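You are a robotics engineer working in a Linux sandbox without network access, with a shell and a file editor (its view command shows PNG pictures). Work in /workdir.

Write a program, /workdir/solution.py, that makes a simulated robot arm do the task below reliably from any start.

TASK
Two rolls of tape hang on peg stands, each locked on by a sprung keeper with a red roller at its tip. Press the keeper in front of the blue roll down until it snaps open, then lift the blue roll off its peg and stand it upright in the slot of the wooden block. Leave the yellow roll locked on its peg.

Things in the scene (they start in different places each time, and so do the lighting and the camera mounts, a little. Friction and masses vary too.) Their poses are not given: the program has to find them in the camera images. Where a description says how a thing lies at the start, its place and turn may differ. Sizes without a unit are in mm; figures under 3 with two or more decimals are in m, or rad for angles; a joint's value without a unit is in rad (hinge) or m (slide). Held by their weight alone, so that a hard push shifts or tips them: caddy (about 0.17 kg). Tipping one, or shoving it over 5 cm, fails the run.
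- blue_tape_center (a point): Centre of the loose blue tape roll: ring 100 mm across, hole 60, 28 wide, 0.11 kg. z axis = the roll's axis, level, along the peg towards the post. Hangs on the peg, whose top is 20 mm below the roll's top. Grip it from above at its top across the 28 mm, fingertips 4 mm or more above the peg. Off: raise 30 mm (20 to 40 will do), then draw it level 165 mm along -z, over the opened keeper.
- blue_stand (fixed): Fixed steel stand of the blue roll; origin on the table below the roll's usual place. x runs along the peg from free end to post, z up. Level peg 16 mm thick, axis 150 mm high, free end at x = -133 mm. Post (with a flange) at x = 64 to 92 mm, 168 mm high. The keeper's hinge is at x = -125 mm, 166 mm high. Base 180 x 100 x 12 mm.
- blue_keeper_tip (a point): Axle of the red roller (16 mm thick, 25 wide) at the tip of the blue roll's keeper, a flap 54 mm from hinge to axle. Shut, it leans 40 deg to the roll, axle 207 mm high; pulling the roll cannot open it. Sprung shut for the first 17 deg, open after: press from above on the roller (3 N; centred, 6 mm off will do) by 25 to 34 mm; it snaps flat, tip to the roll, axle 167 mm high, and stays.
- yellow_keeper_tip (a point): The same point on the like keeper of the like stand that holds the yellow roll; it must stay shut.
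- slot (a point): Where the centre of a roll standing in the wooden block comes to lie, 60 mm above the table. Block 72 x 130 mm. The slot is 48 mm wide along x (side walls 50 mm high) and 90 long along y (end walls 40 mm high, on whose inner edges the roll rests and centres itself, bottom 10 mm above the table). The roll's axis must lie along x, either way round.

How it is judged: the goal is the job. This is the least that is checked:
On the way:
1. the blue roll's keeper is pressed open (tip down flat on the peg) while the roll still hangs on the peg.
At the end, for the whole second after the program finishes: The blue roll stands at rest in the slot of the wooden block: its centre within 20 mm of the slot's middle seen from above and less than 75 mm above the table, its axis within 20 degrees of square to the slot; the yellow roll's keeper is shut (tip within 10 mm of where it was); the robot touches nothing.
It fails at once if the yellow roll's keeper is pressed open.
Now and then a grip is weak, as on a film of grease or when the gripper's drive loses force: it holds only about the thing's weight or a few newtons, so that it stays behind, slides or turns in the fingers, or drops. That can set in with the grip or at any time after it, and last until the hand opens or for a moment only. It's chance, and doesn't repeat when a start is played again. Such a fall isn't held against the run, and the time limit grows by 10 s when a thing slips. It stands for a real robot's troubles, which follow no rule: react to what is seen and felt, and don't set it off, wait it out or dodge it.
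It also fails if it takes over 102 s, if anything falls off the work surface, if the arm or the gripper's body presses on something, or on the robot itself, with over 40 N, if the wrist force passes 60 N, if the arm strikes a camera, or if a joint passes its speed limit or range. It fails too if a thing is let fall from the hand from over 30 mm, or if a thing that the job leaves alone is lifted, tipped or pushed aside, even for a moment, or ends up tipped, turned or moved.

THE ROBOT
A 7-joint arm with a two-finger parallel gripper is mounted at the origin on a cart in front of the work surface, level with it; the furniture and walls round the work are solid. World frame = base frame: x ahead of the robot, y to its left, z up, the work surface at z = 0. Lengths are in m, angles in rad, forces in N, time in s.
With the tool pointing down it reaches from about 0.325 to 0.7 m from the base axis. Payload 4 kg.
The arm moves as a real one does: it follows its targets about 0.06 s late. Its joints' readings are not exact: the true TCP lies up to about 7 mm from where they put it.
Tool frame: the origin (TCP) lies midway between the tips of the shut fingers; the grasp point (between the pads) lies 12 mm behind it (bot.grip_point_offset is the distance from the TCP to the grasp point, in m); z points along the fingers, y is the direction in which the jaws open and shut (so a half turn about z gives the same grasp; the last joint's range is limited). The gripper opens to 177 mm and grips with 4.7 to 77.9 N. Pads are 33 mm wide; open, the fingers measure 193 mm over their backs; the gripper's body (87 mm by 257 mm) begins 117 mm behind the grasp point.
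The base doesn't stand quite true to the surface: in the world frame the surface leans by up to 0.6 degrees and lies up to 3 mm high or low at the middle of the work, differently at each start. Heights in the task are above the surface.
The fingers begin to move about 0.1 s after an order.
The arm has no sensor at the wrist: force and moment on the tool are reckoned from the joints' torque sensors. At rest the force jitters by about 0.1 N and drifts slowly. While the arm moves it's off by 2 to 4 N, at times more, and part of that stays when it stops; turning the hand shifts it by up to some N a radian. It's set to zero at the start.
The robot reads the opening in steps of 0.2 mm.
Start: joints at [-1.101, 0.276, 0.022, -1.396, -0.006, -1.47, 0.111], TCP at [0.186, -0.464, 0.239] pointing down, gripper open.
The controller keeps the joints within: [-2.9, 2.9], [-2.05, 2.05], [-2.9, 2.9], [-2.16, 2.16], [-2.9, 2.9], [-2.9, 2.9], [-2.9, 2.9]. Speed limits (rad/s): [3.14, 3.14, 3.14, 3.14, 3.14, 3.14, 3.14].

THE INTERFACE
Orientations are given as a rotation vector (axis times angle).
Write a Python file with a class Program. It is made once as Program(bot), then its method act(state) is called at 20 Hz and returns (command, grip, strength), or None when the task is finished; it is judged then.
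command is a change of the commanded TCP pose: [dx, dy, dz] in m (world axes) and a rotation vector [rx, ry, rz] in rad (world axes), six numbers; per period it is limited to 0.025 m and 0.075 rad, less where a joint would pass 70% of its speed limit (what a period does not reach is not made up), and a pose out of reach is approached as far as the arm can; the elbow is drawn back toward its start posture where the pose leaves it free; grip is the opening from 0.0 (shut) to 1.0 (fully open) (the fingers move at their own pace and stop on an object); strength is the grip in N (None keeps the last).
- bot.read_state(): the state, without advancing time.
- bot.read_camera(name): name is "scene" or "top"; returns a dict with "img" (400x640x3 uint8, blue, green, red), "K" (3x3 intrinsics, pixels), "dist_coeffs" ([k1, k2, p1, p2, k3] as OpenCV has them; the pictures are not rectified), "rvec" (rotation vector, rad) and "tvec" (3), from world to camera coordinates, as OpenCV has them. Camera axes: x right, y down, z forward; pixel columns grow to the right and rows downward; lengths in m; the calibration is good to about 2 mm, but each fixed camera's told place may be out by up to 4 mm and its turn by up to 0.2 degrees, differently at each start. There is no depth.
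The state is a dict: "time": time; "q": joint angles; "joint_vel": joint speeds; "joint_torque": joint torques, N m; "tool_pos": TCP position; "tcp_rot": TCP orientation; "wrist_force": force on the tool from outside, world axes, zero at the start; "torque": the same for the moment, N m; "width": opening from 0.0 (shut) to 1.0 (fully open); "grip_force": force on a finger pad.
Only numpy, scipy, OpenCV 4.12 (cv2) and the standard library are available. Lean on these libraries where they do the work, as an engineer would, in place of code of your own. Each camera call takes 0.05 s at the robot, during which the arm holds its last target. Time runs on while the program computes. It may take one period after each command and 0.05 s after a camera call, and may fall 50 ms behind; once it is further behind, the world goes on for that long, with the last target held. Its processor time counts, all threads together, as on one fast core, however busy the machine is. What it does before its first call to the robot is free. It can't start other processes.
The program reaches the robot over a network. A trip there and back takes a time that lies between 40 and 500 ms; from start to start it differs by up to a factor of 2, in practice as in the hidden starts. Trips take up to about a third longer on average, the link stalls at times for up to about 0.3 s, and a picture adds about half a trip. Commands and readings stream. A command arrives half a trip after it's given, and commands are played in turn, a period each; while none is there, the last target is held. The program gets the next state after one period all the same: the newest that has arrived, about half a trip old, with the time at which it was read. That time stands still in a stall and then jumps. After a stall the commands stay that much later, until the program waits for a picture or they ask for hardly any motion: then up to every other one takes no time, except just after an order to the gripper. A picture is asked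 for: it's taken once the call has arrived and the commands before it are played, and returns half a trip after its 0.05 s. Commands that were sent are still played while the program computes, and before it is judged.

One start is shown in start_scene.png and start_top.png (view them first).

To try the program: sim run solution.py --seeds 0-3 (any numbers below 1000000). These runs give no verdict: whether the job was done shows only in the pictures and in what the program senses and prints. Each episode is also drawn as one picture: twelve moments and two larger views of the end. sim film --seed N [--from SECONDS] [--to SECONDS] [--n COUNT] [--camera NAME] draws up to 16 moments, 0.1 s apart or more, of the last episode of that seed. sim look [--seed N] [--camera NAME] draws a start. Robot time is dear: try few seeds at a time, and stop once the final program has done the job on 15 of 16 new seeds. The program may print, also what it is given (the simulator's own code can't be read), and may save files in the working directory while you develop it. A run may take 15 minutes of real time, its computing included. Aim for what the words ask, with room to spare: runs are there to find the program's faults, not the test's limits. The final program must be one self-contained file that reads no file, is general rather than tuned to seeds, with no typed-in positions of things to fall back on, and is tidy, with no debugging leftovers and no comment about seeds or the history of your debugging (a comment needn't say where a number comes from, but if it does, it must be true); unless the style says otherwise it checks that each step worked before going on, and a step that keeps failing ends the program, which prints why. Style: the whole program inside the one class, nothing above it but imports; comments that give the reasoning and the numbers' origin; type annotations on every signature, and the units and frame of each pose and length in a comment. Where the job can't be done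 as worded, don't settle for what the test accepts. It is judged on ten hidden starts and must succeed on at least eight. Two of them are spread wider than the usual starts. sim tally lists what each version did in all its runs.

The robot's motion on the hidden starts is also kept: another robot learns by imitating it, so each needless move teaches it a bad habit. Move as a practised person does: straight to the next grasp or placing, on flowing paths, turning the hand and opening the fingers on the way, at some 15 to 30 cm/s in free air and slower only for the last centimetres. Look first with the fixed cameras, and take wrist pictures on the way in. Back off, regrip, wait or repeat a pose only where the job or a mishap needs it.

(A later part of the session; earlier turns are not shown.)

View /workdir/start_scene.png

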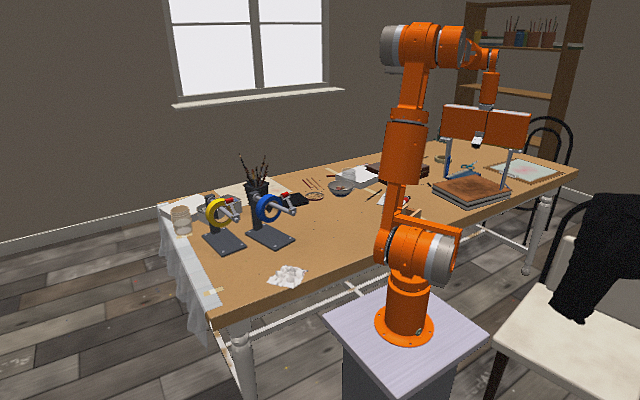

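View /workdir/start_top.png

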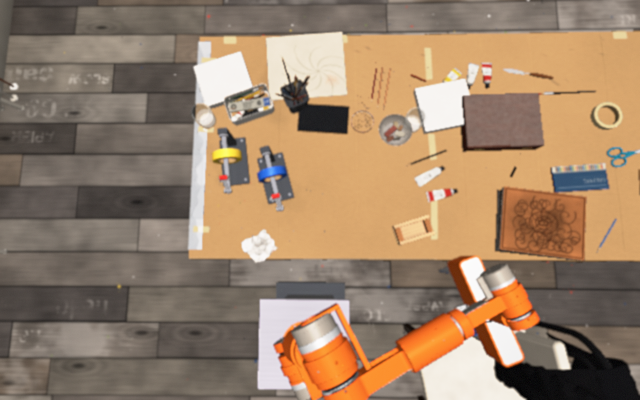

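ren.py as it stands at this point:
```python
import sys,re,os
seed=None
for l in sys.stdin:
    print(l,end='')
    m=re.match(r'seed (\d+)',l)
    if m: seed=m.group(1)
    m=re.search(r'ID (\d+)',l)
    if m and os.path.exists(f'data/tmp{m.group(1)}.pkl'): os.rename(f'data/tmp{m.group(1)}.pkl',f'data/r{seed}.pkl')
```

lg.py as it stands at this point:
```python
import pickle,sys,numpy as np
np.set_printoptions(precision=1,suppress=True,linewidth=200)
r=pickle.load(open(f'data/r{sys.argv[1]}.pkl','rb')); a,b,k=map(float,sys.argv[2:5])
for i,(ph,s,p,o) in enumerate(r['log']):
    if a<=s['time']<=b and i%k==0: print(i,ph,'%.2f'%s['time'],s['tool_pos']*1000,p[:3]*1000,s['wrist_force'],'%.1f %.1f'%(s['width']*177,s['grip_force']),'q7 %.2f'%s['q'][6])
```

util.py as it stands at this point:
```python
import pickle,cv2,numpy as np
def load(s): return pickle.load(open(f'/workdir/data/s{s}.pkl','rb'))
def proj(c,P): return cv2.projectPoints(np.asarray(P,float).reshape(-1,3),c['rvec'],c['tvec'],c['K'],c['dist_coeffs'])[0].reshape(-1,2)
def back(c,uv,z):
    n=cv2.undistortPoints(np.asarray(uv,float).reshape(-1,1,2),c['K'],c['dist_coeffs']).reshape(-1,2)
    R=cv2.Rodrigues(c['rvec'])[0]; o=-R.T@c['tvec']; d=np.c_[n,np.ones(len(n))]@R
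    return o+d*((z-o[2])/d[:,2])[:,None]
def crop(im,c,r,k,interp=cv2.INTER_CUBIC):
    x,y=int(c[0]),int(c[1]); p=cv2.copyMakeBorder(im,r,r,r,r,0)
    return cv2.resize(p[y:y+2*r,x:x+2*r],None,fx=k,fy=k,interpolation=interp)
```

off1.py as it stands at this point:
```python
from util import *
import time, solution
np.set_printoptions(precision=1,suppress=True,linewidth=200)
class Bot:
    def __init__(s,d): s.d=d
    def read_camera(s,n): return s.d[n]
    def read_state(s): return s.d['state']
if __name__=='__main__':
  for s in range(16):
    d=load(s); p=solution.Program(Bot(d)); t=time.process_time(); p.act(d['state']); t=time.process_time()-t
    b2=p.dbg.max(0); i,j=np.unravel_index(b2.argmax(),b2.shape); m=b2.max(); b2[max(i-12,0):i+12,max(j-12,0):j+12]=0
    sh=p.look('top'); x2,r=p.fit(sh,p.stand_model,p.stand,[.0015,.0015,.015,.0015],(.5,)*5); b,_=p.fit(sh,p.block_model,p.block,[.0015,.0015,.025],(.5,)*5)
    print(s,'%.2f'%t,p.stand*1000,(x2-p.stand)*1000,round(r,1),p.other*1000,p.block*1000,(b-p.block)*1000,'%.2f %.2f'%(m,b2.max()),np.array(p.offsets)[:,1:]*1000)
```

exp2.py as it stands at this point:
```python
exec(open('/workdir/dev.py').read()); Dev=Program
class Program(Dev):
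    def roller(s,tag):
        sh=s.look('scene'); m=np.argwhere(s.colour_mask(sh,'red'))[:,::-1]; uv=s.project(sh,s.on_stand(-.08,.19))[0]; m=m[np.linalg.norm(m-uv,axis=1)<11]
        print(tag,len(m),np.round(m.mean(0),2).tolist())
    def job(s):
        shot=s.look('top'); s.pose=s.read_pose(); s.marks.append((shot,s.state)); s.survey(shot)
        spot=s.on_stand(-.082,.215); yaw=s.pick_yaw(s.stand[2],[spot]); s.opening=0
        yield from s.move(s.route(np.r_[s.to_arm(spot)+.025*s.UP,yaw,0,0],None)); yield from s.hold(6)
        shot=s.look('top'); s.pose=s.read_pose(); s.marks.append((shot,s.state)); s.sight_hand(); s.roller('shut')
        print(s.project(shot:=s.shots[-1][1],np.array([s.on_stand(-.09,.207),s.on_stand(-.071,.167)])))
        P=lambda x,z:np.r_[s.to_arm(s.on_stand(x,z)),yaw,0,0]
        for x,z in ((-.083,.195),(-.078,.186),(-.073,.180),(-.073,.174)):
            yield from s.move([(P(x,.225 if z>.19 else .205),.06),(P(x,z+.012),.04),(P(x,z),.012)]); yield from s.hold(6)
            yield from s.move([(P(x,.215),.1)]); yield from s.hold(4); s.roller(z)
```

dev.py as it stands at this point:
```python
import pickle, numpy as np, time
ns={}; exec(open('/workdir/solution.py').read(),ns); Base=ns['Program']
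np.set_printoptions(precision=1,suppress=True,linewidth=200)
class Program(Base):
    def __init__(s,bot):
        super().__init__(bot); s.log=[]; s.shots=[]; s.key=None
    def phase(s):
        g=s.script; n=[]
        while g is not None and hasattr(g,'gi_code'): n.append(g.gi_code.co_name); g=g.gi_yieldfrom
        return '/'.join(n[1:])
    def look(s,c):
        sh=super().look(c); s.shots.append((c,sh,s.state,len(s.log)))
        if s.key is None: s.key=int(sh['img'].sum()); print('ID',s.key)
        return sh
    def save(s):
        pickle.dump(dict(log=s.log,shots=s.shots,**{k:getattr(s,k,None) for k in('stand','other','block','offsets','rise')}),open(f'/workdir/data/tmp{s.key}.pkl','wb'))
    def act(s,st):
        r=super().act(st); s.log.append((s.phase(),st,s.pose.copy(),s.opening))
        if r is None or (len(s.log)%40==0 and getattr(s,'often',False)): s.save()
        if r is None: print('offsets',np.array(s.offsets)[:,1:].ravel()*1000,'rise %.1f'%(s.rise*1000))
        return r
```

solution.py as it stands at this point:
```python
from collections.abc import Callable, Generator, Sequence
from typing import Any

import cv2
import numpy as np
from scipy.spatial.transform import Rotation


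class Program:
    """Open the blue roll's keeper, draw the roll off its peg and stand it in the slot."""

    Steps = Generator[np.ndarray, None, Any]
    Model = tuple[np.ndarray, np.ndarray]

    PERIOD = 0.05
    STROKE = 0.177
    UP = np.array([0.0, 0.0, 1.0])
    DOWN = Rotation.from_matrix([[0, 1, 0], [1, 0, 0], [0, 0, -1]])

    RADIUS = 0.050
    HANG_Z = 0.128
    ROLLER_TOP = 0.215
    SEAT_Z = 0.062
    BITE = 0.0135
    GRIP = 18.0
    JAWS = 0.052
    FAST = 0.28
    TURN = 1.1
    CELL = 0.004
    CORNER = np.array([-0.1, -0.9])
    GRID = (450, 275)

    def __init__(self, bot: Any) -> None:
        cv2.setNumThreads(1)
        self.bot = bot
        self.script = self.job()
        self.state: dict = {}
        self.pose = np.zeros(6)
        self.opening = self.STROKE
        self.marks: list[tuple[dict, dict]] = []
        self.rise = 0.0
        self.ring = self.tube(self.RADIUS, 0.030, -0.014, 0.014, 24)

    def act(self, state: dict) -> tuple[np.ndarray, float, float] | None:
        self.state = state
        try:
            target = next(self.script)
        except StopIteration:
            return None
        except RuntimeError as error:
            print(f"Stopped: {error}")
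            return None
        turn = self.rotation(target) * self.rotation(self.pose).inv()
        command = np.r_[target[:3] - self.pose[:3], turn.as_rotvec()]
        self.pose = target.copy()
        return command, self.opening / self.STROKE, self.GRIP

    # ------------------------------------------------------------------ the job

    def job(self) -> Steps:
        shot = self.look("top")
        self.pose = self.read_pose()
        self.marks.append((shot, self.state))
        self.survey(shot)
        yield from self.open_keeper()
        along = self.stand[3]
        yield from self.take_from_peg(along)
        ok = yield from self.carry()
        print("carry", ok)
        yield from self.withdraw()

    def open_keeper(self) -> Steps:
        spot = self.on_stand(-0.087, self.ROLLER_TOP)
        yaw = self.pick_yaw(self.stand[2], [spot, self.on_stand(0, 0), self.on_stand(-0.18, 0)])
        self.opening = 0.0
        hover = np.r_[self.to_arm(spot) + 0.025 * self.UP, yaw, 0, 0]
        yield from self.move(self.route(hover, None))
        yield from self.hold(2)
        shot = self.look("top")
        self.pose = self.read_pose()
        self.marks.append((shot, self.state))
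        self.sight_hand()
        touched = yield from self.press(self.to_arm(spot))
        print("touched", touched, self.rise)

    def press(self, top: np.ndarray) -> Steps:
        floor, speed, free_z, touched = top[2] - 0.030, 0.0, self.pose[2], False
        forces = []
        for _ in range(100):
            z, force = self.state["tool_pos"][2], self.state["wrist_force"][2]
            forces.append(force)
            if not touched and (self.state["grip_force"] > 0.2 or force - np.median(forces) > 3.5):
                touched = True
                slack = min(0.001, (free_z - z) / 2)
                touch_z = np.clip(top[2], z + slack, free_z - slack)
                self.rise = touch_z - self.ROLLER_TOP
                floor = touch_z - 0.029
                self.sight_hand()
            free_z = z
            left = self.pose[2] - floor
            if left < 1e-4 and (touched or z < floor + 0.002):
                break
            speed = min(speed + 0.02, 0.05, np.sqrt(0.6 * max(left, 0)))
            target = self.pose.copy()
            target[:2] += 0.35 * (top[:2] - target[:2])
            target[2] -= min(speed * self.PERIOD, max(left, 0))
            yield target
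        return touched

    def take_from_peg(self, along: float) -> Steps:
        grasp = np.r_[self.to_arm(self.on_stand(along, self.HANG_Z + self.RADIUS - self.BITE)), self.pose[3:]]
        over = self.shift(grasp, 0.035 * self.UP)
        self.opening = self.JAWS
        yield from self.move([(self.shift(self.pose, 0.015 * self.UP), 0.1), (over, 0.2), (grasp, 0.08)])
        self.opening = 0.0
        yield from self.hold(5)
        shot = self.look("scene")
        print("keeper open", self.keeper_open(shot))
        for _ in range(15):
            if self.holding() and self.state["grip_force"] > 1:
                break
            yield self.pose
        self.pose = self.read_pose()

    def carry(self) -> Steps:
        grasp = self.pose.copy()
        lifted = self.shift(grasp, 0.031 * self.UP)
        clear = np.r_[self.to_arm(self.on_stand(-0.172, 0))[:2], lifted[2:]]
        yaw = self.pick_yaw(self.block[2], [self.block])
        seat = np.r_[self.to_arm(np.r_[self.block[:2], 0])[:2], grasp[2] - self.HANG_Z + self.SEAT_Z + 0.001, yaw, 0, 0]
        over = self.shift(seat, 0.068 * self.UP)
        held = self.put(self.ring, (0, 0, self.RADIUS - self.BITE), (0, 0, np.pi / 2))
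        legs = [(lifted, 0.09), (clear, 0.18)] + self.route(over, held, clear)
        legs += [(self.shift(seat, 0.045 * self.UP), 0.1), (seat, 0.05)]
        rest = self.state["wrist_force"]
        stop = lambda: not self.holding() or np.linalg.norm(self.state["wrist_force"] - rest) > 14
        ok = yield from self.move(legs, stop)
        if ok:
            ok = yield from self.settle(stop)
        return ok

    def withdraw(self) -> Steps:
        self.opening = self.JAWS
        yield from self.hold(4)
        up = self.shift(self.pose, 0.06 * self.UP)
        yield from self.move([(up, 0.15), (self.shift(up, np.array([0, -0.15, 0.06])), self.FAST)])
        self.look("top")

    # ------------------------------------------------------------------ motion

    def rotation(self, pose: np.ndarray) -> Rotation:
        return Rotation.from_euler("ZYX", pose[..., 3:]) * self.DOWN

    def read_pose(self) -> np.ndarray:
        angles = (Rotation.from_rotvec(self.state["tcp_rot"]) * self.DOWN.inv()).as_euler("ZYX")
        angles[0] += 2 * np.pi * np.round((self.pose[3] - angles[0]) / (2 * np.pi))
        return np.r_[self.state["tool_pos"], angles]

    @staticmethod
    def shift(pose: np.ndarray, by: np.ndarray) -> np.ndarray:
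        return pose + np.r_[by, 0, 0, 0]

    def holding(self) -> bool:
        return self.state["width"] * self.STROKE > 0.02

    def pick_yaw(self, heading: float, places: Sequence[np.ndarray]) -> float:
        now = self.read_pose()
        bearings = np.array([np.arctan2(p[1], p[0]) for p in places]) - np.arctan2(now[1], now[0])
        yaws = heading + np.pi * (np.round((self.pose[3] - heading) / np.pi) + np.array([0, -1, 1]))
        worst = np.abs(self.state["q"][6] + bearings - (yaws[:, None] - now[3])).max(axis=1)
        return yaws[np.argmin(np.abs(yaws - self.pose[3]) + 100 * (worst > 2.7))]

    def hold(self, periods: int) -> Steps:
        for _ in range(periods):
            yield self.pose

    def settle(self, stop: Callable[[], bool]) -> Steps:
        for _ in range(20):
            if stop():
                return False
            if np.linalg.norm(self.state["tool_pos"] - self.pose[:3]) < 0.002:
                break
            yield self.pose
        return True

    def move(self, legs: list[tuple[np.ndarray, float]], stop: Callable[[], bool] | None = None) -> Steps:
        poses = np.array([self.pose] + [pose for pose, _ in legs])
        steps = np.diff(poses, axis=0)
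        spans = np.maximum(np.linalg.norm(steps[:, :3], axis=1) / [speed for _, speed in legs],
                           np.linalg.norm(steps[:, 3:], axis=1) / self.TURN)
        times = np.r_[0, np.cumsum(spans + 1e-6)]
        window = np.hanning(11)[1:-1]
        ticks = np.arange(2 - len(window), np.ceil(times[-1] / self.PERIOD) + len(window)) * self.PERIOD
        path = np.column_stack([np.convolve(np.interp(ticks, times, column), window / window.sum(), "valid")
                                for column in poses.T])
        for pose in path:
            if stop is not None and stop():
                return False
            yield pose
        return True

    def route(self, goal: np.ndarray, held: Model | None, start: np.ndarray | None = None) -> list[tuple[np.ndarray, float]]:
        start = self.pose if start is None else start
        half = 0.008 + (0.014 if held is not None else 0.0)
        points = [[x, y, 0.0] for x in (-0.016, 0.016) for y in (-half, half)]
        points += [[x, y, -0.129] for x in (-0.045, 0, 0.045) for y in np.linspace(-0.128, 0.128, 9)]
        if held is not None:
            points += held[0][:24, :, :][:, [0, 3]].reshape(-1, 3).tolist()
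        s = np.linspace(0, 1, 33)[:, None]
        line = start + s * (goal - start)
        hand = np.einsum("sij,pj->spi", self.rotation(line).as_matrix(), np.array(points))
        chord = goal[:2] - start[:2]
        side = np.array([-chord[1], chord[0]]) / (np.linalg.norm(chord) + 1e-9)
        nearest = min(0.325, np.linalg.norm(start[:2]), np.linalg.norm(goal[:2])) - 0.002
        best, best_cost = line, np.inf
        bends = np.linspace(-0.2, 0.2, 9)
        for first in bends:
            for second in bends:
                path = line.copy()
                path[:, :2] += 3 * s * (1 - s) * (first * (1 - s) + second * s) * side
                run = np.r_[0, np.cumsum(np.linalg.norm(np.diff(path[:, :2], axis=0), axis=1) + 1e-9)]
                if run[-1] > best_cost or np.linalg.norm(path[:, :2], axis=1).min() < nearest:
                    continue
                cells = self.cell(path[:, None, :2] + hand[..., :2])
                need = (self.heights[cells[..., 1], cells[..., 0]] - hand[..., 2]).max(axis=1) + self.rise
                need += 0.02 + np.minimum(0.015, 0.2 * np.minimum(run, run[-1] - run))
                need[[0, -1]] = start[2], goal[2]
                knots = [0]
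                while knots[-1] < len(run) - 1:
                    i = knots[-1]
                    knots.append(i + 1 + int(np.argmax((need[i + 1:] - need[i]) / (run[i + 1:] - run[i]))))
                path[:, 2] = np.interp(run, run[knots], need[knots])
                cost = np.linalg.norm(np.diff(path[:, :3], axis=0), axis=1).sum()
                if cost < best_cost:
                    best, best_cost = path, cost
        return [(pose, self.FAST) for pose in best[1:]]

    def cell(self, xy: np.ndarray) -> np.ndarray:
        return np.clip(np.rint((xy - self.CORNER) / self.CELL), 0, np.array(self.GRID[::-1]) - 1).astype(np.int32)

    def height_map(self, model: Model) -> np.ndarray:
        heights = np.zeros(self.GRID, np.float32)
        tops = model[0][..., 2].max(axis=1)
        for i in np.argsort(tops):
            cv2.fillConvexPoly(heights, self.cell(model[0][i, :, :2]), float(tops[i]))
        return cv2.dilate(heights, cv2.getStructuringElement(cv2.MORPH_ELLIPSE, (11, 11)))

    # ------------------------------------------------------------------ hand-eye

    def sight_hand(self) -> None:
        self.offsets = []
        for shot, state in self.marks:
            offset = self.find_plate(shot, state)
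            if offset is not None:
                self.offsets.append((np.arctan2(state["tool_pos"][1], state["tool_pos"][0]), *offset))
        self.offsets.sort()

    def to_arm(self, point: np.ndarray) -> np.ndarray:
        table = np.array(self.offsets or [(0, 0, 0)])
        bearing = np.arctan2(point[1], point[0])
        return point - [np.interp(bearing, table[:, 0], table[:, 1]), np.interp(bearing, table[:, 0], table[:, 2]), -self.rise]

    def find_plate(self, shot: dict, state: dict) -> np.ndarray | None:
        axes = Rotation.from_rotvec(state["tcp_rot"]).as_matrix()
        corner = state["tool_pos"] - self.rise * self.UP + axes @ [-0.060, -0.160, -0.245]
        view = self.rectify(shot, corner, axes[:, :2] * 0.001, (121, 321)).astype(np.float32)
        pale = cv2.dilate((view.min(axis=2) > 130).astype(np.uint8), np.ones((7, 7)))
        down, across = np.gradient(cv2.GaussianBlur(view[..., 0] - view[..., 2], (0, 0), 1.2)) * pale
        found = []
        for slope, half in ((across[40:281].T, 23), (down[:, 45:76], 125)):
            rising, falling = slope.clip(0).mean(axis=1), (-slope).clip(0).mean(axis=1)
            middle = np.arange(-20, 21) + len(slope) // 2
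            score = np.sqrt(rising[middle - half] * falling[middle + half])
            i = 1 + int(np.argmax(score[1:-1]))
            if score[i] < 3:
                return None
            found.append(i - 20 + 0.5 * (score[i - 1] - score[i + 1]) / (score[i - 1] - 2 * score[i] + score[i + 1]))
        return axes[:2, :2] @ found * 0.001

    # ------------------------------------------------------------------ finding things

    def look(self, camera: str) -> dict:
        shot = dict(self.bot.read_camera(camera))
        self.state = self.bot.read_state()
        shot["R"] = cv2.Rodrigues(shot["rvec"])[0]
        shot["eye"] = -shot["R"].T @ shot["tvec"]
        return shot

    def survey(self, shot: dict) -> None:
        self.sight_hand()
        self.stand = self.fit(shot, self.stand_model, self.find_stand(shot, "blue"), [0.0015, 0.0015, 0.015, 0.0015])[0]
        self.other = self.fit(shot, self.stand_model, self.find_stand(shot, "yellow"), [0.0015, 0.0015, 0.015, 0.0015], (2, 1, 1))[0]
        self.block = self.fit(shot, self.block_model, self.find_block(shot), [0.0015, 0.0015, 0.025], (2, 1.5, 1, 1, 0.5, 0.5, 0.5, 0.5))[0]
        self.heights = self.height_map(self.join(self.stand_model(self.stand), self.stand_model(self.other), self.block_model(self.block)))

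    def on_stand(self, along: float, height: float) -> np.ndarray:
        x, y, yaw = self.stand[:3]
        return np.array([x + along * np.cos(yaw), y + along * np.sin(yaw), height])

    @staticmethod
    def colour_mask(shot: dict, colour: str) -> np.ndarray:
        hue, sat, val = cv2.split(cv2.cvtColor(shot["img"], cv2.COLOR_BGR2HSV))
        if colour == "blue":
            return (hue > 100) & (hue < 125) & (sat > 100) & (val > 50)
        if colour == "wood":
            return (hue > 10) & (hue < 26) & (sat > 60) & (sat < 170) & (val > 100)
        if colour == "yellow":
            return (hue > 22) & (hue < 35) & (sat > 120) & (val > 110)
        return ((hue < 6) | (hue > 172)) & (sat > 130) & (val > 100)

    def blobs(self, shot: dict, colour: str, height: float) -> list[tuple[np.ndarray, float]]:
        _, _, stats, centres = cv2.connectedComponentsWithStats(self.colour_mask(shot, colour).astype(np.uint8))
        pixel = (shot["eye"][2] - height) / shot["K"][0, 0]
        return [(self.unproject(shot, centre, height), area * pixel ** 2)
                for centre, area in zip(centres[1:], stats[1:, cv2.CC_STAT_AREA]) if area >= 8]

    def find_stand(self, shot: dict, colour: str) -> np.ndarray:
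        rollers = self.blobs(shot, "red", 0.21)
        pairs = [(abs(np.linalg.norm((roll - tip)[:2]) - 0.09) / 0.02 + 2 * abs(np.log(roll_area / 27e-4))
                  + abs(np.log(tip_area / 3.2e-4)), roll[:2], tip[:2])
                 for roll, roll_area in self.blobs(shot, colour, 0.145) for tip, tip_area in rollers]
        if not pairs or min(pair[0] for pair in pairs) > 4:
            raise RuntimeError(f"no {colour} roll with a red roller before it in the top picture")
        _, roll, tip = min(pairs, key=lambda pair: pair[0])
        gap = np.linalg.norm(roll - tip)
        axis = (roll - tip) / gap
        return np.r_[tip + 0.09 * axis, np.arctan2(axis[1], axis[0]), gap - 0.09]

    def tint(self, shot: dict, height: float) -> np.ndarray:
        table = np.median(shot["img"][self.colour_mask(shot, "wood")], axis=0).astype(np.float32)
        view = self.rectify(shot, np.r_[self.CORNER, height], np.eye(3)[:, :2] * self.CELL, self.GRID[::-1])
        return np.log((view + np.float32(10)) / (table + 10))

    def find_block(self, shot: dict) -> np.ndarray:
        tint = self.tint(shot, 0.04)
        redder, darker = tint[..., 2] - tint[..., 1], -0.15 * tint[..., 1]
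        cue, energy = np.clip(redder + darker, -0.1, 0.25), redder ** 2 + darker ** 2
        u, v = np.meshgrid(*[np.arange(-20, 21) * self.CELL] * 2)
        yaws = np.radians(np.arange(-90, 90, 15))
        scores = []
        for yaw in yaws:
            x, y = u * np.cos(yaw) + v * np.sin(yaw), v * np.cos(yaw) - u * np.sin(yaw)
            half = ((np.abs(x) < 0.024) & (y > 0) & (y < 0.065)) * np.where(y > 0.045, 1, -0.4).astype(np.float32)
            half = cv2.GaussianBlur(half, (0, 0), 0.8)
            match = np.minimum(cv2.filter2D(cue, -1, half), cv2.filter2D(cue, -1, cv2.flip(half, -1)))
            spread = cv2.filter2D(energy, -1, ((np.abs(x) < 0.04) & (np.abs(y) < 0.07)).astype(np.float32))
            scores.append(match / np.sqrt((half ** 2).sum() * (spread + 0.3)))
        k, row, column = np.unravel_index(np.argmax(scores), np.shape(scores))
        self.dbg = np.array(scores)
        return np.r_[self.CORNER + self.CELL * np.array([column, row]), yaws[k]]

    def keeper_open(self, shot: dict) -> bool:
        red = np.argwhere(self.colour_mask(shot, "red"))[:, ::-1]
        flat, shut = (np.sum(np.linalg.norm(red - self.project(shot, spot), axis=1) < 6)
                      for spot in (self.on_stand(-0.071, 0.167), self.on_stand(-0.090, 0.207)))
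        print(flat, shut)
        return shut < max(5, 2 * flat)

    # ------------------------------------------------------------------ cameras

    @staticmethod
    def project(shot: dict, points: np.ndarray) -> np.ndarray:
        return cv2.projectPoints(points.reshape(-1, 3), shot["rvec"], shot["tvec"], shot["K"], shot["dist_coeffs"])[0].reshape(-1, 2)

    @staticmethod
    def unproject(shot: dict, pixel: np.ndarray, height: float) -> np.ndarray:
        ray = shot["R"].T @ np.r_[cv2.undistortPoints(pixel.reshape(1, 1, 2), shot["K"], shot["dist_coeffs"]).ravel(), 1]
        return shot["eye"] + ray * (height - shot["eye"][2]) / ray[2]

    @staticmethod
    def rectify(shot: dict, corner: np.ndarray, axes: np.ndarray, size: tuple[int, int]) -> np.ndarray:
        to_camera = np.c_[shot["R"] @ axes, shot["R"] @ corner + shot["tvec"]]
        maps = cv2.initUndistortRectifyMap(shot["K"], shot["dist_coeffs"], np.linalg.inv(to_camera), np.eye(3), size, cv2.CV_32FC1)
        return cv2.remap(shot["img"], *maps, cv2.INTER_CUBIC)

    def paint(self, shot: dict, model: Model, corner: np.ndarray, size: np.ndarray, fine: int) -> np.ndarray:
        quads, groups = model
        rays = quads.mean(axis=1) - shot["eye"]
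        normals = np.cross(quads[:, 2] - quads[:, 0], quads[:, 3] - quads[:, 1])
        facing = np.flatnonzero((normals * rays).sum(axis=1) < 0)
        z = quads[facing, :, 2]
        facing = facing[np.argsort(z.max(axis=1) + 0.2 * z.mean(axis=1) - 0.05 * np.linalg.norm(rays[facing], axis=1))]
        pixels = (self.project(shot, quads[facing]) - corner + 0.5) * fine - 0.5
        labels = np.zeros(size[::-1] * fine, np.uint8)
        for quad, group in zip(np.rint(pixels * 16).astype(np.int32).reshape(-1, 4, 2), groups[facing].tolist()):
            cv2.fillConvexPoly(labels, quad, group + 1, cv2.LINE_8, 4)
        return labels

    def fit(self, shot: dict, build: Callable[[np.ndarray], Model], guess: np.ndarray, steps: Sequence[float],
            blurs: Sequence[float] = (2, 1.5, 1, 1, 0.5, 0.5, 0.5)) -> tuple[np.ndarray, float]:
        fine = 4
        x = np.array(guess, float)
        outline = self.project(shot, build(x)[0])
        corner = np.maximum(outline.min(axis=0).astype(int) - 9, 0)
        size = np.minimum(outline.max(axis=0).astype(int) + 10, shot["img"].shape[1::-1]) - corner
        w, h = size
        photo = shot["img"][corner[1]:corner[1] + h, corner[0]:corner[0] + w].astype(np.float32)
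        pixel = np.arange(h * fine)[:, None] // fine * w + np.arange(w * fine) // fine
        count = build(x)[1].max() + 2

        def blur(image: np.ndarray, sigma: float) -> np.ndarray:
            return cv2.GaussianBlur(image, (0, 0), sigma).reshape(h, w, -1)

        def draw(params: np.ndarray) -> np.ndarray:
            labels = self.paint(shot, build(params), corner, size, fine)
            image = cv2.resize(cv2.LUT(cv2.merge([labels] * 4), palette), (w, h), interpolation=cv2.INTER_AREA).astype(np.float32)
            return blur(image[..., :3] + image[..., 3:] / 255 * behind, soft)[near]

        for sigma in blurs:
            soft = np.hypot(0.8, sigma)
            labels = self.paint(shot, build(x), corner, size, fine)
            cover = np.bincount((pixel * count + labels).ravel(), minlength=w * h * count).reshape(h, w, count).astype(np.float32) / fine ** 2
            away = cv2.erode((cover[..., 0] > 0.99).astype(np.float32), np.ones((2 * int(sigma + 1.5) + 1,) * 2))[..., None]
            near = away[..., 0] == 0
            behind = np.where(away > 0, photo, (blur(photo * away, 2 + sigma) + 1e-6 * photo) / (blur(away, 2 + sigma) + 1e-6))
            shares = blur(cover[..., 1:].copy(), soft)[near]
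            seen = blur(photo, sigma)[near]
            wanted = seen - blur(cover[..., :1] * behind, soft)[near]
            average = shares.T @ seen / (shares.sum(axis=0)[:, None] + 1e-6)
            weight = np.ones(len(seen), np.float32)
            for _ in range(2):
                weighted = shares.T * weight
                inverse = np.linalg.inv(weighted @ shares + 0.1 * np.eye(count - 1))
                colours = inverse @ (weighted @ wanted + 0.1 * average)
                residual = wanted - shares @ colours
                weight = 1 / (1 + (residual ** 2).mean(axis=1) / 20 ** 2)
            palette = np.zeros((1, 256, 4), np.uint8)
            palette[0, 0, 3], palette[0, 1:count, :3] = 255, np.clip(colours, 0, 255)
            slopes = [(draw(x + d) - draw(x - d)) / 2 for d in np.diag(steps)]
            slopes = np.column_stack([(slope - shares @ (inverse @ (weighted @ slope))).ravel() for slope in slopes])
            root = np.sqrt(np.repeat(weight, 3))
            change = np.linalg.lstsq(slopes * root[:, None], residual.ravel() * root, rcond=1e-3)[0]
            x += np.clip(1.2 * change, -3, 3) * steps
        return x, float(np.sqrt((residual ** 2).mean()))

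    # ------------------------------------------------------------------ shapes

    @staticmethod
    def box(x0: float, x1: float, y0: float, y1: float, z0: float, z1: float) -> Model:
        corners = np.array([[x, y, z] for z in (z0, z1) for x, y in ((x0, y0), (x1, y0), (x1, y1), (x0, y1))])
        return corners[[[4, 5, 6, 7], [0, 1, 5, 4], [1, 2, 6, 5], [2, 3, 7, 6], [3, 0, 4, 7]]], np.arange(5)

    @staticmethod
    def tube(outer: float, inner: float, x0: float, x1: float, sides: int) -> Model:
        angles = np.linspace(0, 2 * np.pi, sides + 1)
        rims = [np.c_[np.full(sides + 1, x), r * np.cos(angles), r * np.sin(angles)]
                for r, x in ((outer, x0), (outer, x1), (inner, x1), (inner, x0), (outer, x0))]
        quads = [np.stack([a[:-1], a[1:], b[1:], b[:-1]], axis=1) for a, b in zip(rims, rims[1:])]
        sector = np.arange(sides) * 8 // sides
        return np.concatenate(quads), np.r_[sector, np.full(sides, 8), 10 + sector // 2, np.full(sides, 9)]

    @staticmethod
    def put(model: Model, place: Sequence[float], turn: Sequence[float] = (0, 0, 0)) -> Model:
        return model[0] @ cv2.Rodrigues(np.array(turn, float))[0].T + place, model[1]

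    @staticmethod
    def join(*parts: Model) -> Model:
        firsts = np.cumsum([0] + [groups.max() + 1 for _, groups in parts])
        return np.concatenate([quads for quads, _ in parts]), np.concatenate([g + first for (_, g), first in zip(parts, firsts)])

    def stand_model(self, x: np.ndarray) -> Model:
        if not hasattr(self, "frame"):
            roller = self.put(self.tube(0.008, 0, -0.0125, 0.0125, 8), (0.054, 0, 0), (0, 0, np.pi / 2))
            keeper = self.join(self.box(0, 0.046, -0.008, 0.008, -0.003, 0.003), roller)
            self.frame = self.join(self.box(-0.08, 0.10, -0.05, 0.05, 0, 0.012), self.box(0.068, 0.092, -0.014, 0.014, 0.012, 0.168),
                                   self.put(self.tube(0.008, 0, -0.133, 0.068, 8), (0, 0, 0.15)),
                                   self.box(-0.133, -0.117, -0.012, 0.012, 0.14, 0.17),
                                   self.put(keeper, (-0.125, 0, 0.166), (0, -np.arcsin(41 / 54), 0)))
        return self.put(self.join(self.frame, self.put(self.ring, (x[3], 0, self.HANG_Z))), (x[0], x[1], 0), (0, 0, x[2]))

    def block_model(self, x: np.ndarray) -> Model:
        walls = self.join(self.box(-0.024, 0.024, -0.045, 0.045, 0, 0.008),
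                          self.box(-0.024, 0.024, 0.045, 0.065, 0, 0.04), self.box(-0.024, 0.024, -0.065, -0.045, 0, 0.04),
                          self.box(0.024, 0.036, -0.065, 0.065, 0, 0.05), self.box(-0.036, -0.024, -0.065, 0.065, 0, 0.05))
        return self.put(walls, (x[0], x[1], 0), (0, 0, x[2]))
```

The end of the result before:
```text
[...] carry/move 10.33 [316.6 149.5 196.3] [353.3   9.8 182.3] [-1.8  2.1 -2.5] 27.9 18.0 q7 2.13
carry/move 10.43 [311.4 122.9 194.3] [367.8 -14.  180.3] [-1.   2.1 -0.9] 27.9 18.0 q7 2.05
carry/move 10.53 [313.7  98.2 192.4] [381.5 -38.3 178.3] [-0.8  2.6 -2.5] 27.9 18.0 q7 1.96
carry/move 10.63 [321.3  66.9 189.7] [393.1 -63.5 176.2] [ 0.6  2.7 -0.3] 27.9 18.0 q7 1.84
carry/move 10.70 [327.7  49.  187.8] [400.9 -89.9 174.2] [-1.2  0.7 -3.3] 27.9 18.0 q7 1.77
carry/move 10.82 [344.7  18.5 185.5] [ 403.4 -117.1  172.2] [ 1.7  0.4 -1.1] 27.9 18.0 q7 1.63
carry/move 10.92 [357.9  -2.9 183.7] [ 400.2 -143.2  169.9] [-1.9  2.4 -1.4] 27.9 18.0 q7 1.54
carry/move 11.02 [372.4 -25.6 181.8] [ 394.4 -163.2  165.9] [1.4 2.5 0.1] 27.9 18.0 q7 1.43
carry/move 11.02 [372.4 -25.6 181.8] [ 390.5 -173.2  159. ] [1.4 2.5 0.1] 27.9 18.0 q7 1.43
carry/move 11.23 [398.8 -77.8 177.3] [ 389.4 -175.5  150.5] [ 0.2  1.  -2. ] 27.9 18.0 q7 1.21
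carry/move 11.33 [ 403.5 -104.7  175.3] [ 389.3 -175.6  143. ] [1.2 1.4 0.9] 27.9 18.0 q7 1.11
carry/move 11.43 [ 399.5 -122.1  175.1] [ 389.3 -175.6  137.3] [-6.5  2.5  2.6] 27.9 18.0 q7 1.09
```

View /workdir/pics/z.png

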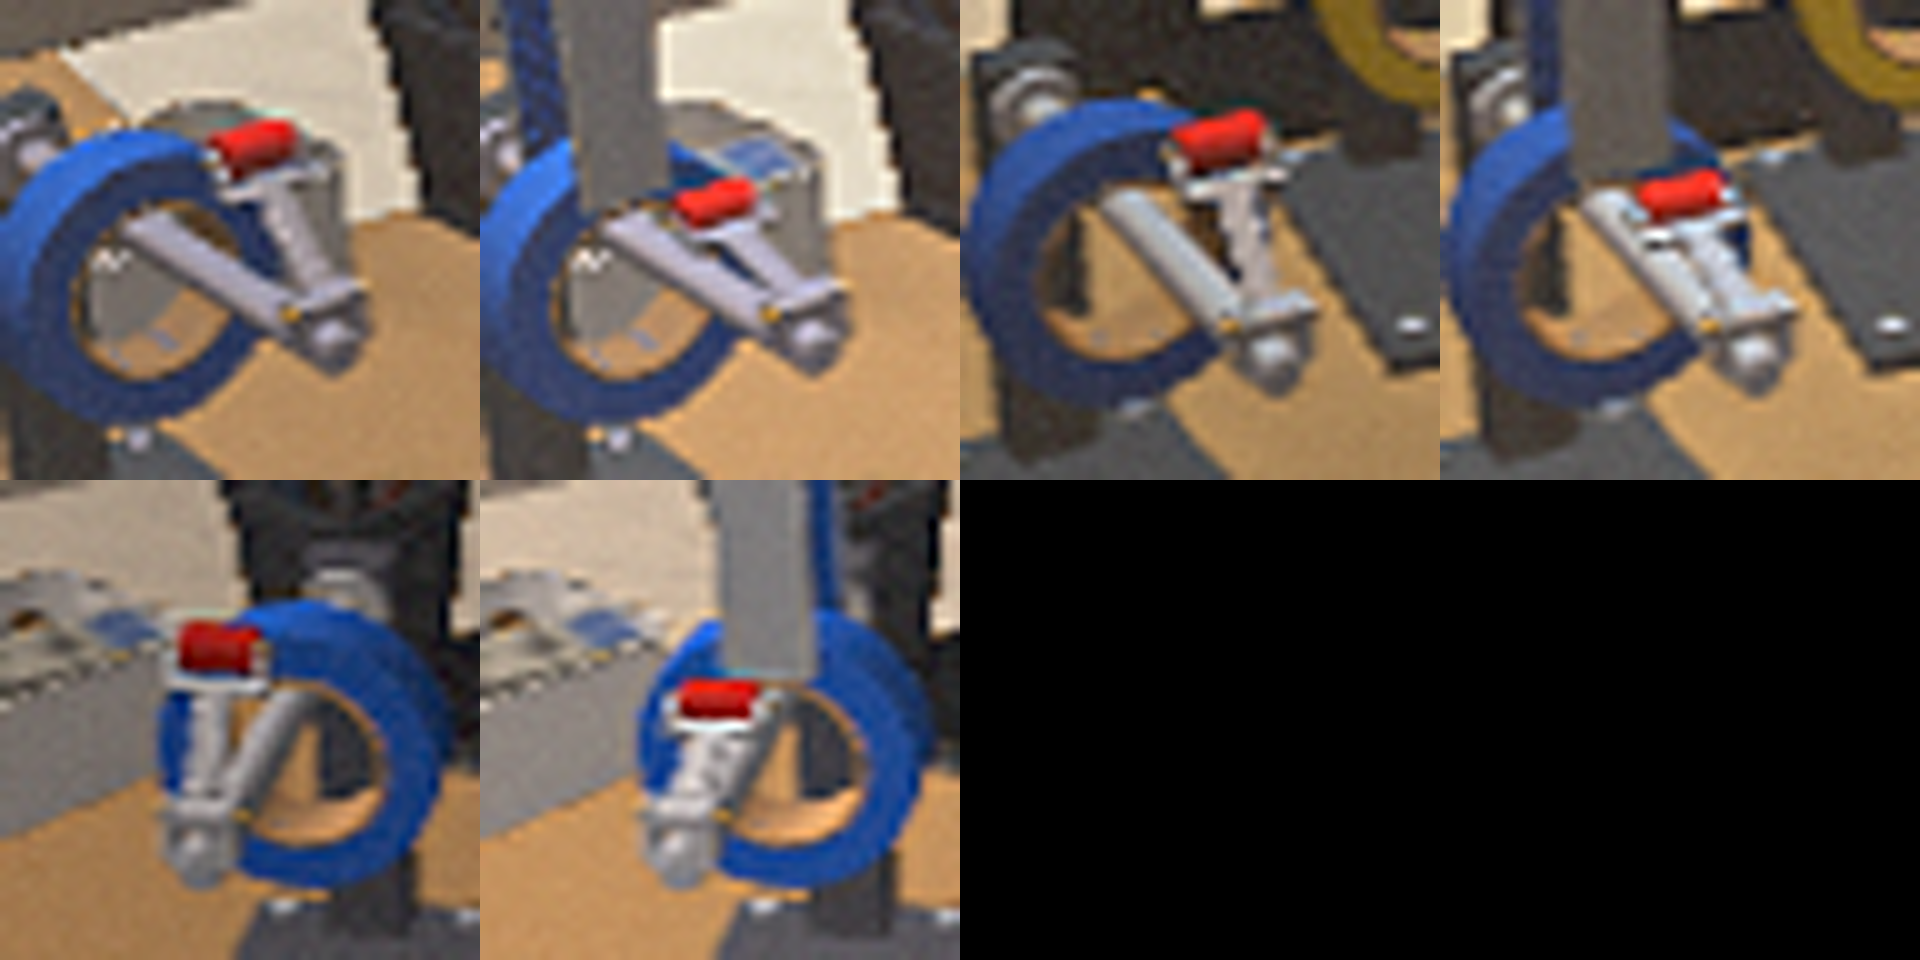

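```bash
cd /workdir; sed -i 's/for x,z in (.*):$/for x,z in ((-.083,.195),(-.073,.165)):/; s/(P(x,z+.012),.04)/(P(x,max(z+.012,.19)),.04)/' exp2.py; sim run exp2.py --seeds 14 | python3 ren.py; python3 lg.py 14 10.5 30 3 | awk '{$2="";print}'
```

```text
seed 14: ran (16.41 s, 0.47 s of it while the program computed)
  peaks (forces smoothed over 0.04 s; joint_speed as a share of its limit): {'wrist_N': 42.38, 'joint_speed': 0.29}
  printed:
    ID 96748599
    shut 22 [323.0, 186.23]
    [[322.3 187.1]
     [319.8 196. ]]
    0.195 21 [320.57, 191.71]
    0.165 20 [320.4, 191.7]
    offsets [-5.2  5.1 -5.  -1.6] rise 0.0
seed 14 drawn, picture: /workdir/pics/film_23_14.png
1 run
141  10.57 [545.2 -45.3 203.8] [544.7 -45.3 186.5] [-1.1 0.9 0.1] 0.6 0.0 q7 1.67
144  10.71 [546.4 -45.7 198.7] [544.7 -45.3 184.7] [ 0.1 0.9 -0.8] 0.6 0.0 q7 1.67
147  10.87 [545.4 -45.7 192.3] [544.7 -45.3 182.9] [0.3 1.6 0.7] 0.6 0.0 q7 1.67
150  11.00 [545.1 -45.7 189.2] [544.7 -45.3 181.1] [ 0.8 2. -0.4] 0.6 0.0 q7 1.67
153  11.15 [544.9 -45.7 187.1] [544.7 -45.3 179.3] [-2. 0.9 -1.5] 0.6 0.0 q7 1.67
156  11.32 [544.8 -45.7 185.5] [544.7 -45.3 177.5] [-0.8 1.3 2.3] 0.6 1.8 q7 1.67
159  11.45 [544.9 -45.7 184.5] [544.7 -45.3 175.7] [-0.8 0.8 5.9] 0.6 3.9 q7 1.66
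162  11.59 [545.3 -45.7 183.8] [544.7 -45.3 173.9] [1.1 1. 9.9] 0.6 4.2 q7 1.66
165  11.76 [545.4 -45.7 182.8] [544.7 -45.3 172.1] [-0.9 1. 13.9] 0.6 6.9 q7 1.66
168  11.88 [545.6 -45.7 182.1] [544.7 -45.3 170.3] [-0.6 1.2 15.7] 0.6 7.9 q7 1.66
171  12.07 [545.9 -45.8 180.8] [544.7 -45.3 168.5] [-2. 1.3 20.2] 0.6 10.0 q7 1.66
174  12.22 [546.2 -45.7 179.9] [544.7 -45.3 166.7] [-2.7 2.5 23.7] 0.6 11.5 q7 1.66
177  12.38 [546.3 -45.8 179.2] [544.7 -45.3 165.4] [-3.9 2.4 27.7] 0.6 12.9 q7 1.66
180  12.53 [546.5 -45.8 178.2] [544.7 -45.3 165. ] [-3. 3.2 30.8] 0.6 14.5 q7 1.66
183  12.67 [546.7 -45.9 177.3] [544.7 -45.3 165. ] [-3.8 2.1 34.2] 0.6 16.5 q7 1.66
186  12.82 [547. -45.9 176.4] [544.7 -45.3 165. ] [-5.9 4.7 38.6] 0.6 18.2 q7 1.66
189  12.97 [546.9 -46.2 175.6] [544.7 -45.3 165.5] [-7.6 5.5 40.2] 0.6 20.6 q7 1.66
192  13.12 [547. -46.4 175.4] [544.7 -45.3 171.6] [-10.1 5.4 40.5] 0.6 20.7 q7 1.66
195  13.27 [547. -46.4 175.4] [544.7 -45.3 185. ] [-10.2 5.7 40.3] 0.6 20.6 q7 1.66
198  13.42 [547. -46.4 175.4] [544.7 -45.3 199.9] [-10.8 5.9 40.3] 0.6 20.6 q7 1.66
201  13.56 [547. -46.4 175.5] [544.7 -45.3 211.4] [-10.8 5.2 40.1] 0.6 20.5 q7 1.66
204  13.69 [546.7 -46.4 175.9] [544.7 -45.3 214.9] [-6.5 3.8 38.1] 0.6 20.0 q7 1.66
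207  13.86 [545.3 -46.1 182.5] [544.7 -45.3 215. ] [-1.6 1.2 12. ] 0.6 7.8 q7 1.65
210  14.03 [542.7 -45.8 192.7] [544.7 -45.3 215. ] [-0.1 1.3 -3.5] 0.6 0.0 q7 1.65
```

```bash
cd /workdir; cat > exp3.py <<'E'
exec(open('/workdir/dev.py').read()); Dev=Program
class Program(Dev):
    def rep(s,tag):
        sh=s.look('top'); print(tag,s.find_plate(sh,s.state)*1000,s.state['tool_pos']*1000,s.pose[:3]*1000,np.abs(s.state['joint_vel']).max())
    def job(s):
        shot=s.look('top'); s.pose=s.read_pose(); s.pose[:3]=[.186,-.464,.239]; s.pose[4:]=0; s.marks.append((shot,s.state)); s.survey(shot)
        spot=s.on_stand(-.087,.215); yaw=s.pick_yaw(s.stand[2],[spot]); s.opening=0
        H=np.r_[s.to_arm(spot)+.025*s.UP,yaw,0,0]; A=s.shift(H,np.array([-.1,-.25,0]))
        yield from s.move(s.route(H,None)); yield from s.hold(28); s.rep('settled')
        yield from s.move([(A,.28)]); yield from s.move([(H,.28)]); yield from s.hold(2); s.rep('quick'); s.rep('again')
        yield from s.move([(A,.28)]); yield from s.move([(s.shift(H,.02*s.UP),.28),(H,.07)]); s.rep('from above'); s.rep('again')
E
sim run exp3.py --seeds 14 | python3 ren.py; python3 lg.py 14 3.1 4.8 1 | awk '{$2="";print}'
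```

```text
seed 14: ran (16.5 s, 0.4 s of it while the program computed)
  peaks (forces smoothed over 0.04 s; joint_speed as a share of its limit): {'wrist_N': 2.93, 'joint_speed': 0.29}
  printed:
    ID 96748599
    settled [-4.4  0.9] [530.7 -51.4 239.5] [530.9 -51.2 240. ] 0.0031188111676574005
    quick [-4.2  3.5] [530.5 -52.8 239.5] [530.9 -51.2 240. ] 0.010178210722361337
    again [-4.4  1. ] [530.8 -51.5 239.6] [530.9 -51.2 240. ] 0.0041367088936828875
    from above [-4.4 -0.8] [530.7 -51.9 239.6] [530.9 -51.2 240. ] 0.006152127179912374
    again [-4.4  1. ] [530.7 -51.3 239.4] [530.9 -51.2 240. ] 0.0016901315541574112
    offsets [-5.2  5.1] rise 0.0
seed 14 drawn, picture: /workdir/pics/film_24_14.png
1 run
43  3.12 [ 434.4 -164.2 243.9] [529.1 -53.4 240.3] [-1.2 -0.1 -0.3] 0.6 0.0 q7 1.31
44  3.17 [ 441.9 -155.2 244. ] [530.4 -51.8 240.1] [-0.7 0.9 -1.5] 0.6 0.0 q7 1.34
45  3.22 [ 450.8 -144.4 244.2] [530.8 -51.3 240. ] [-0.3 0.5 0. ] 0.6 0.0 q7 1.38
46  3.23 [ 452.3 -142.7 244.3] [530.9 -51.2 240. ] [-1. 0.8 -0.7] 0.6 0.0 q7 1.39
47  3.27 [ 461.2 -132. 244.5] [530.9 -51.2 240. ] [ 0.9 1.2 -2.5] 0.6 0.0 q7 1.43
48  3.33 [ 470.2 -121.3 244.6] [530.9 -51.2 240. ] [-1.5 -0.2 -0.4] 0.6 0.0 q7 1.47
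49  3.43 [489.6 -98.2 244.5] [530.9 -51.2 240. ] [-0. 2.1 -0.5] 0.6 0.0 q7 1.55
50  3.43 [489.6 -98.2 244.5] [530.9 -51.2 240. ] [-0. 2.1 -0.5] 0.6 0.0 q7 1.55
51  3.48 [497. -89.3 244.1] [530.9 -51.2 240. ] [1.2 0.4 0.3] 0.6 0.0 q7 1.58
52  3.52 [505.6 -78.9 243.4] [530.9 -51.2 240. ] [-0. 0.5 -0.6] 0.6 0.0 q7 1.62
53  3.61 [517.7 -63.2 241.9] [530.9 -51.2 240. ] [ 1.2 2.2 -0.8] 0.6 0.0 q7 1.67
54  3.67 [523.6 -56. 240.9] [530.9 -51.2 240. ] [-1.3 2.3 -2.4] 0.6 0.0 q7 1.69
55  3.72 [527. -51.5 240.4] [530.9 -51.2 240. ] [-1.1 -1.5 -2.2] 0.6 0.0 q7 1.70
56  3.78 [529.5 -48.6 240.1] [530.9 -51.2 240. ] [-0.4 1.2 0.3] 0.6 0.0 q7 1.71
57  3.83 [530. -49. 240.] [530.9 -51.2 240. ] [-1.1 1.7 0.7] 0.6 0.0 q7 1.71
58  3.88 [530.2 -49.9 240.1] [530.9 -51.2 240. ] [-1. 1.8 0.3] 0.6 0.0 q7 1.71
59  3.93 [530.3 -51. 240.1] [530.9 -51.2 240. ] [-0.5 2.5 -0.3] 0.6 0.0 q7 1.71
60  3.96 [530.4 -51.5 240.1] [530.9 -51.2 240. ] [-0.3 2.8 -0.6] 0.6 0.0 q7 1.71
61  3.99 [530.4 -52.2 240. ] [530.9 -51.2 240. ] [-0.6 0.6 0.5] 0.6 0.0 q7 1.71
62  4.04 [530.4 -52.9 240. ] [530.9 -51.2 240. ] [-1.4 1.2 0.3] 0.6 0.0 q7 1.71
63  4.12 [530.4 -53.8 239.8] [530.9 -51.2 240. ] [0.2 2.6 0. ] 0.6 0.0 q7 1.70
64  4.18 [530.3 -54.3 239.7] [530.9 -51.2 240. ] [ 0.3 1.6 -0.1] 0.6 0.0 q7 1.70
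65  4.23 [530.3 -54.2 239.6] [530.9 -51.2 240. ] [0.1 1.6 0.8] 0.6 0.0 q7 1.70
66  4.27 [530.4 -53.8 239.6] [530.9 -51.2 240. ] [-1. 2.6 0.2] 0.6 0.0 q7 1.70
67  4.28 [530.4 -53.6 239.6] [530.9 -51.2 240. ] [-0.1 1.8 0.4] 0.6 0.0 q7 1.70
68  4.33 [530.6 -52.8 239.5] [530.9 -51.2 240. ] [ 0.6 0.7 -0.6] 0.6 0.0 q7 1.70
69  4.42 [530.9 -51.2 239.5] [530.9 -51.2 240. ] [ 0. 1.1 -0.7] 0.6 0.0 q7 1.70
70  4.47 [530.8 -50.5 239.5] [530.9 -51.2 240. ] [1. 0.2 0.2] 0.6 0.0 q7 1.70
71  4.51 [530.8 -50.2 239.5] [530.9 -51.2 240. ] [0.5 0.6 1.1] 0.6 0.0 q7 1.70
72  4.56 [530.9 -50. 239.5] [530.9 -51.2 240. ] [-0.1 1.1 0.6] 0.6 0.0 q7 1.69
73  4.63 [530.8 -50.2 239.5] [530.9 -51.2 240. ] [-0.3 0.9 0.2] 0.6 0.0 q7 1.69
74  4.68 [530.8 -50.5 239.5] [530.9 -51.2 240. ] [-0.2 0.7 0.5] 0.6 0.0 q7 1.69
75  4.71 [530.8 -50.6 239.5] [530.8 -51.4 240. ] [-0.1 0.6 -0.7] 0.6 0.0 q7 1.69
```

```bash
cd /workdir; cat > solution.py <<'E'
from collections import deque
from collections.abc import Callable, Generator, Iterator, Sequence
from itertools import product
from typing import Any, NamedTuple

import cv2
import numpy as np
from scipy.optimize import least_squares
from scipy.spatial.transform import Rotation


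class Program:
    """Press the blue roll's keeper open, draw the roll off its peg and stand it in the slot.

    Units: m, rad, N and s throughout, unless a comment says px (pixels).

    Frames
      arm frame    the world frame as the arm's joint readings have it.
      table frame  the world frame as the top camera sees it, z above the table's surface.
                   Camera and arm are each out by up to about 7 mm, too much for the slot. So
                   the gap between the two frames is measured, in x and y by finding the hand
                   in the top picture, in z by touching the roller. Everything is planned in
                   the table frame, and only act() turns it into the arm frame.
      stand frame  the task's blue_stand frame: x along the peg towards the post, z up.
      tool frame   origin at the TCP, z along the fingers, y along the jaws' travel.

    A hand "pose" is [x, y, z, yaw, pitch, roll] of the TCP in the table frame. With all angles
    zero the fingers point down and the jaws travel along x.
    A "lie" of the roll is [x, y, z, yaw, tilt] in the table frame: its centre, then the heading
    of its axis and the axis' angle above level (0 upright, pi/2 flat).
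    """

    Steps = Generator[np.ndarray, None, Any]    # yields the hand pose wanted in each period
    Legs = list[tuple[np.ndarray, float]]       # a path: (hand pose, speed on the way to it in m/s)
    Model = tuple[np.ndarray, np.ndarray]       # a shape: quads (n, 4, 3) and the colour group of each

    class Plan(NamedTuple):
        """One way to get the roll from where it is into the slot. Poses in the table frame."""
        over: np.ndarray        # the open hand, backed off from the grasp until clear of the roll
        grasp: np.ndarray
        exits: list             # legs that bring the gripped roll into free air
        seat: np.ndarray        # the hand when it lets go in the slot
        width: float            # of the roll between the jaws, m
        jaws: float             # opening before the grasp and after letting go, m
        centre: np.ndarray      # of the gripped roll, m, tool frame
        axis: np.ndarray        # of the gripped roll, unit vector, tool frame

    # The robot, from its description.
    PERIOD = 0.05                               # s
    STROKE = 0.177                              # full opening, m
    HOME = np.array([0.186, -0.464, 0.239])     # commanded TCP at the start, m, arm frame
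    DOWN = Rotation.from_matrix([[0, 1, 0], [1, 0, 0], [0, 0, -1]])   # the tool at zero angles
    UP = np.array([0.0, 0.0, 1.0])

    # The things, from the task's description. Heights in m above the table.
    RADIUS, HOLE, WIDTH = 0.050, 0.030, 0.028   # the roll: outer radius, hole's radius, width, m
    HANG_Z = 0.128          # its centre on the peg: the peg's top at 0.158, less the hole's radius
    SEAT_Z = 0.062          # its centre on the end walls' edges: 0.040 + sqrt(0.050^2 - 0.045^2)
    SHUT = (-0.090, 0.207)  # (x, z) of the shut keeper's axle, m, stand frame
    # The same when open, as measured by touch and in pictures: the keeper snaps against a springy
    # stop 27.5 mm down, about 12 mm short of the described 0.167, and returns there if pushed flat.
    OPEN = (-0.073, 0.1795)
    ROLLER = 0.008          # the roller's radius, m

    # How the job is done.
    BITE = 0.0135           # fingertips below the roll's rim, m: leaves 6.5 mm to the peg, 4 are asked
    LIFT = 0.0355           # m; over 0.032 the hole clears the open roller, and 0.040 is the most allowed
    GRIP = 18.0             # N; ample for 1.1 N of roll, yet the roll slides in a jam before the wrist's limit
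    FAST = 0.28             # m/s in free air
    TRIES = 5               # grasps before giving up

    # Maps of the table seen from above: (x, y) of the first cell and a cell's size in m, table
    # frame, and (columns, rows). They cover the arm's reach.
    CORNER, CELL, GRID = np.array([-0.1, -0.9]), 0.004, (275, 450)

    def __init__(self, bot: Any) -> None:
        cv2.setNumThreads(1)    # the processor time of all threads counts
        self.bot = bot
        self.script = self.job()
        self.state: dict = {}
        self.forces: deque = deque(maxlen=30)       # wrist force over the last 1.5 s, N, world axes
        self.pose = np.r_[self.HOME, 0, 0, 0]       # last pose ordered, table frame
        self.sent = self.pose.copy()                # the same pose in the arm frame
        self.trail: list[np.ndarray] = []           # poses ordered in the last move, table frame
        self.opening = self.STROKE                  # ordered opening, m
        self.sightings: list[tuple[dict, dict]] = []    # top pictures of the hand, each with its state
        self.bearings = np.zeros(0)                 # of the hand at those sightings, rad about the base
        self.gains = np.zeros(0, complex)           # their weights in offset(), m
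        self.rise = 0.0                             # z in the arm frame less z in the table frame, m
        self.ring = self.tube(self.RADIUS, self.HOLE, self.WIDTH, 24)   # the roll, axis along x

    def act(self, state: dict) -> tuple[np.ndarray, float, float] | None:
        """Run the job up to its next pose, and order the step that leads there."""
        self.state = state
        self.forces.append(state["wrist_force"])
        try:
            self.pose = np.array(next(self.script))
        except StopIteration:
            return None
        except RuntimeError as reason:
            print(f"Giving up: {reason}.")
            return None
        target = self.shift(self.pose, -self.offset(self.pose))     # arm frame
        turn = self.rotation(target) * self.rotation(self.sent).inv()
        command = np.r_[target[:3] - self.sent[:3], turn.as_rotvec()]
        self.sent = target
        return command, self.opening / self.STROKE, self.GRIP

    # ------------------------------------------------------------------------------ the job

    def job(self) -> Steps:
        """Look, open the keeper, then grasp and place until a picture shows the roll in the slot."""
        self.pose[3] = self.sent[3] = self.read_pose()[3]
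        lie = self.survey(self.look("scene"), self.look("top"))
        plan = self.plan(lie, hanging=True)
        yield from self.unlock_and_grasp(plan)
        for attempt in range(self.TRIES):
            if attempt:
                yield from self.grasp(plan, self.route(self.pose, plan.over, plan.jaws))
            trouble = yield from self.deliver(plan)
            if trouble:
                print(f"The roll {trouble}; looking for it.")
            lie, hanging = yield from self.find_roll(plan, trouble)
            if self.in_slot(lie):
                print("The blue roll stands in the slot.")
                return
            plan = self.plan(lie, hanging)
        raise RuntimeError(f"the roll is not in the slot after {self.TRIES} grasps")

    def unlock_and_grasp(self, plan: Plan) -> Steps:
        """Press the keeper with the shut fingers, turned as for the grasp, and go on to the roll."""
        # 25 mm above the roller: more than the error left before the hand has been seen there.
        hover = np.r_[self.on_stand(self.SHUT[0] + 0.003, self.SHUT[1] + self.ROLLER + 0.025), plan.grasp[3], 0, 0]
        for _ in range(3):
            self.opening = 0.0
            yield from self.move(self.route(self.pose, hover, 0.0))
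            self.sight_hand(self.look("top"))
            felt = yield from self.press(hover)
            if felt or self.keeper_open(self.look("scene")):
                # The jaws part only once they are above the open roller, or they would rub it.
                clear = np.r_[self.pose[:2], plan.over[2], self.pose[3:]]
                yield from self.grasp(plan, [(clear, 0.12), (plan.over, 0.2)], open_after=0.2)
                # The picture is taken while the jaws close, which must be waited for anyway.
                if self.keeper_open(self.look("scene")):
                    return
                yield from self.let_go(plan)
            print("The keeper is still shut.")
            yield from self.move([(np.r_[self.pose[:2], hover[2], self.pose[3:]], 0.12)])
        raise RuntimeError("the keeper stays shut after three presses")

    def press(self, hover: np.ndarray) -> Steps:
        """Push the roller down from `hover` (a pose). Returns whether the fingers felt it.

        The first touch gives the stand's height. Readings come about 0.6 s late, so at 50 mm/s
        the news arrives before the stroke ends. The stroke is 38 mm: the keeper's stop and the arm
        both yield, which makes it about 33 mm at the roller, as flat as the allowed 25 to 34 mm go.
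        """
        top = self.SHUT[1] + self.ROLLER                        # of the shut roller, m, table frame
        floor = top - 0.038                                     # end of the stroke, m, table frame
        speed, felt, free = 0.0, False, np.inf                  # free: last height read without touch, m, arm frame
        for _ in range(80):
            height = self.state["tool_pos"][2]                  # m, arm frame
            # The pads sense the keeper's 3 N cleanly; the wrist force is noisier but needs no pad.
            push = self.state["wrist_force"][2] - np.median(self.forces, axis=0)[2]
            if not felt and height < top + 0.015 and (self.state["grip_force"] > 0.2 or push > 4):
                felt = True
                # A touch far too low is the stop, after a stalled link has hidden the first one.
                if free > top - 0.012:
                    # The touch came between two readings; within that span trust the nominal height.
                    slack = min(0.001, (free - height) / 2)
                    self.rise = float(np.clip(top, height + slack, free - slack)) - top
                    self.calibrate()
            free = height
            left = max(self.pose[2] - floor, 0.0)
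            if left < 1e-4 and (felt or height < floor + self.rise + 0.003):
                break
            speed = min(speed + 0.02, 0.05, np.sqrt(0.6 * left))    # brakes at 0.3 m/s^2
            z = self.pose[2] - min(speed * self.PERIOD, left)
            # The fingers are only 16 mm thick, so they follow the roller as it swings to the roll.
            along = np.interp(z, [floor + 0.01, top], [self.OPEN[0] - 0.002, self.SHUT[0] + 0.003])
            xy = self.pose[:2] + 0.25 * (self.on_stand(along, z)[:2] - self.pose[:2])
            yield np.r_[xy, z, hover[3:]]
        return felt

    def grasp(self, plan: Plan, approach: Legs, open_after: float = 0.0) -> Steps:
        """Follow `approach` to plan.over, opening `open_after` s into it, then go in and close."""
        if (yield from self.move(approach + [(plan.grasp, 0.08)], guard=True, jaws=(open_after, plan.jaws))):
            return      # something is in the way; the jaws stay open, which deliver() notices
        self.opening = 0.0
        yield from self.hold(5)     # 0.1 s until the fingers stir, 0.15 s to travel

    def deliver(self, plan: Plan) -> Steps:
        """Carry the roll to the slot and let go. Returns what went wrong, or "" if nothing did."""
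        if not (yield from self.gripped(plan)):
            yield from self.let_go(plan)
            return "was not gripped"
        seat = plan.seat
        # The roll's bottom is 38 mm below the side walls' top when seated, and comes in 30 mm over it.
        above = self.shift(seat, 0.068 * self.UP)
        legs = plan.exits + self.route(plan.exits[-1][0], above, plan.width, plan)
        if plan.width > self.WIDTH:
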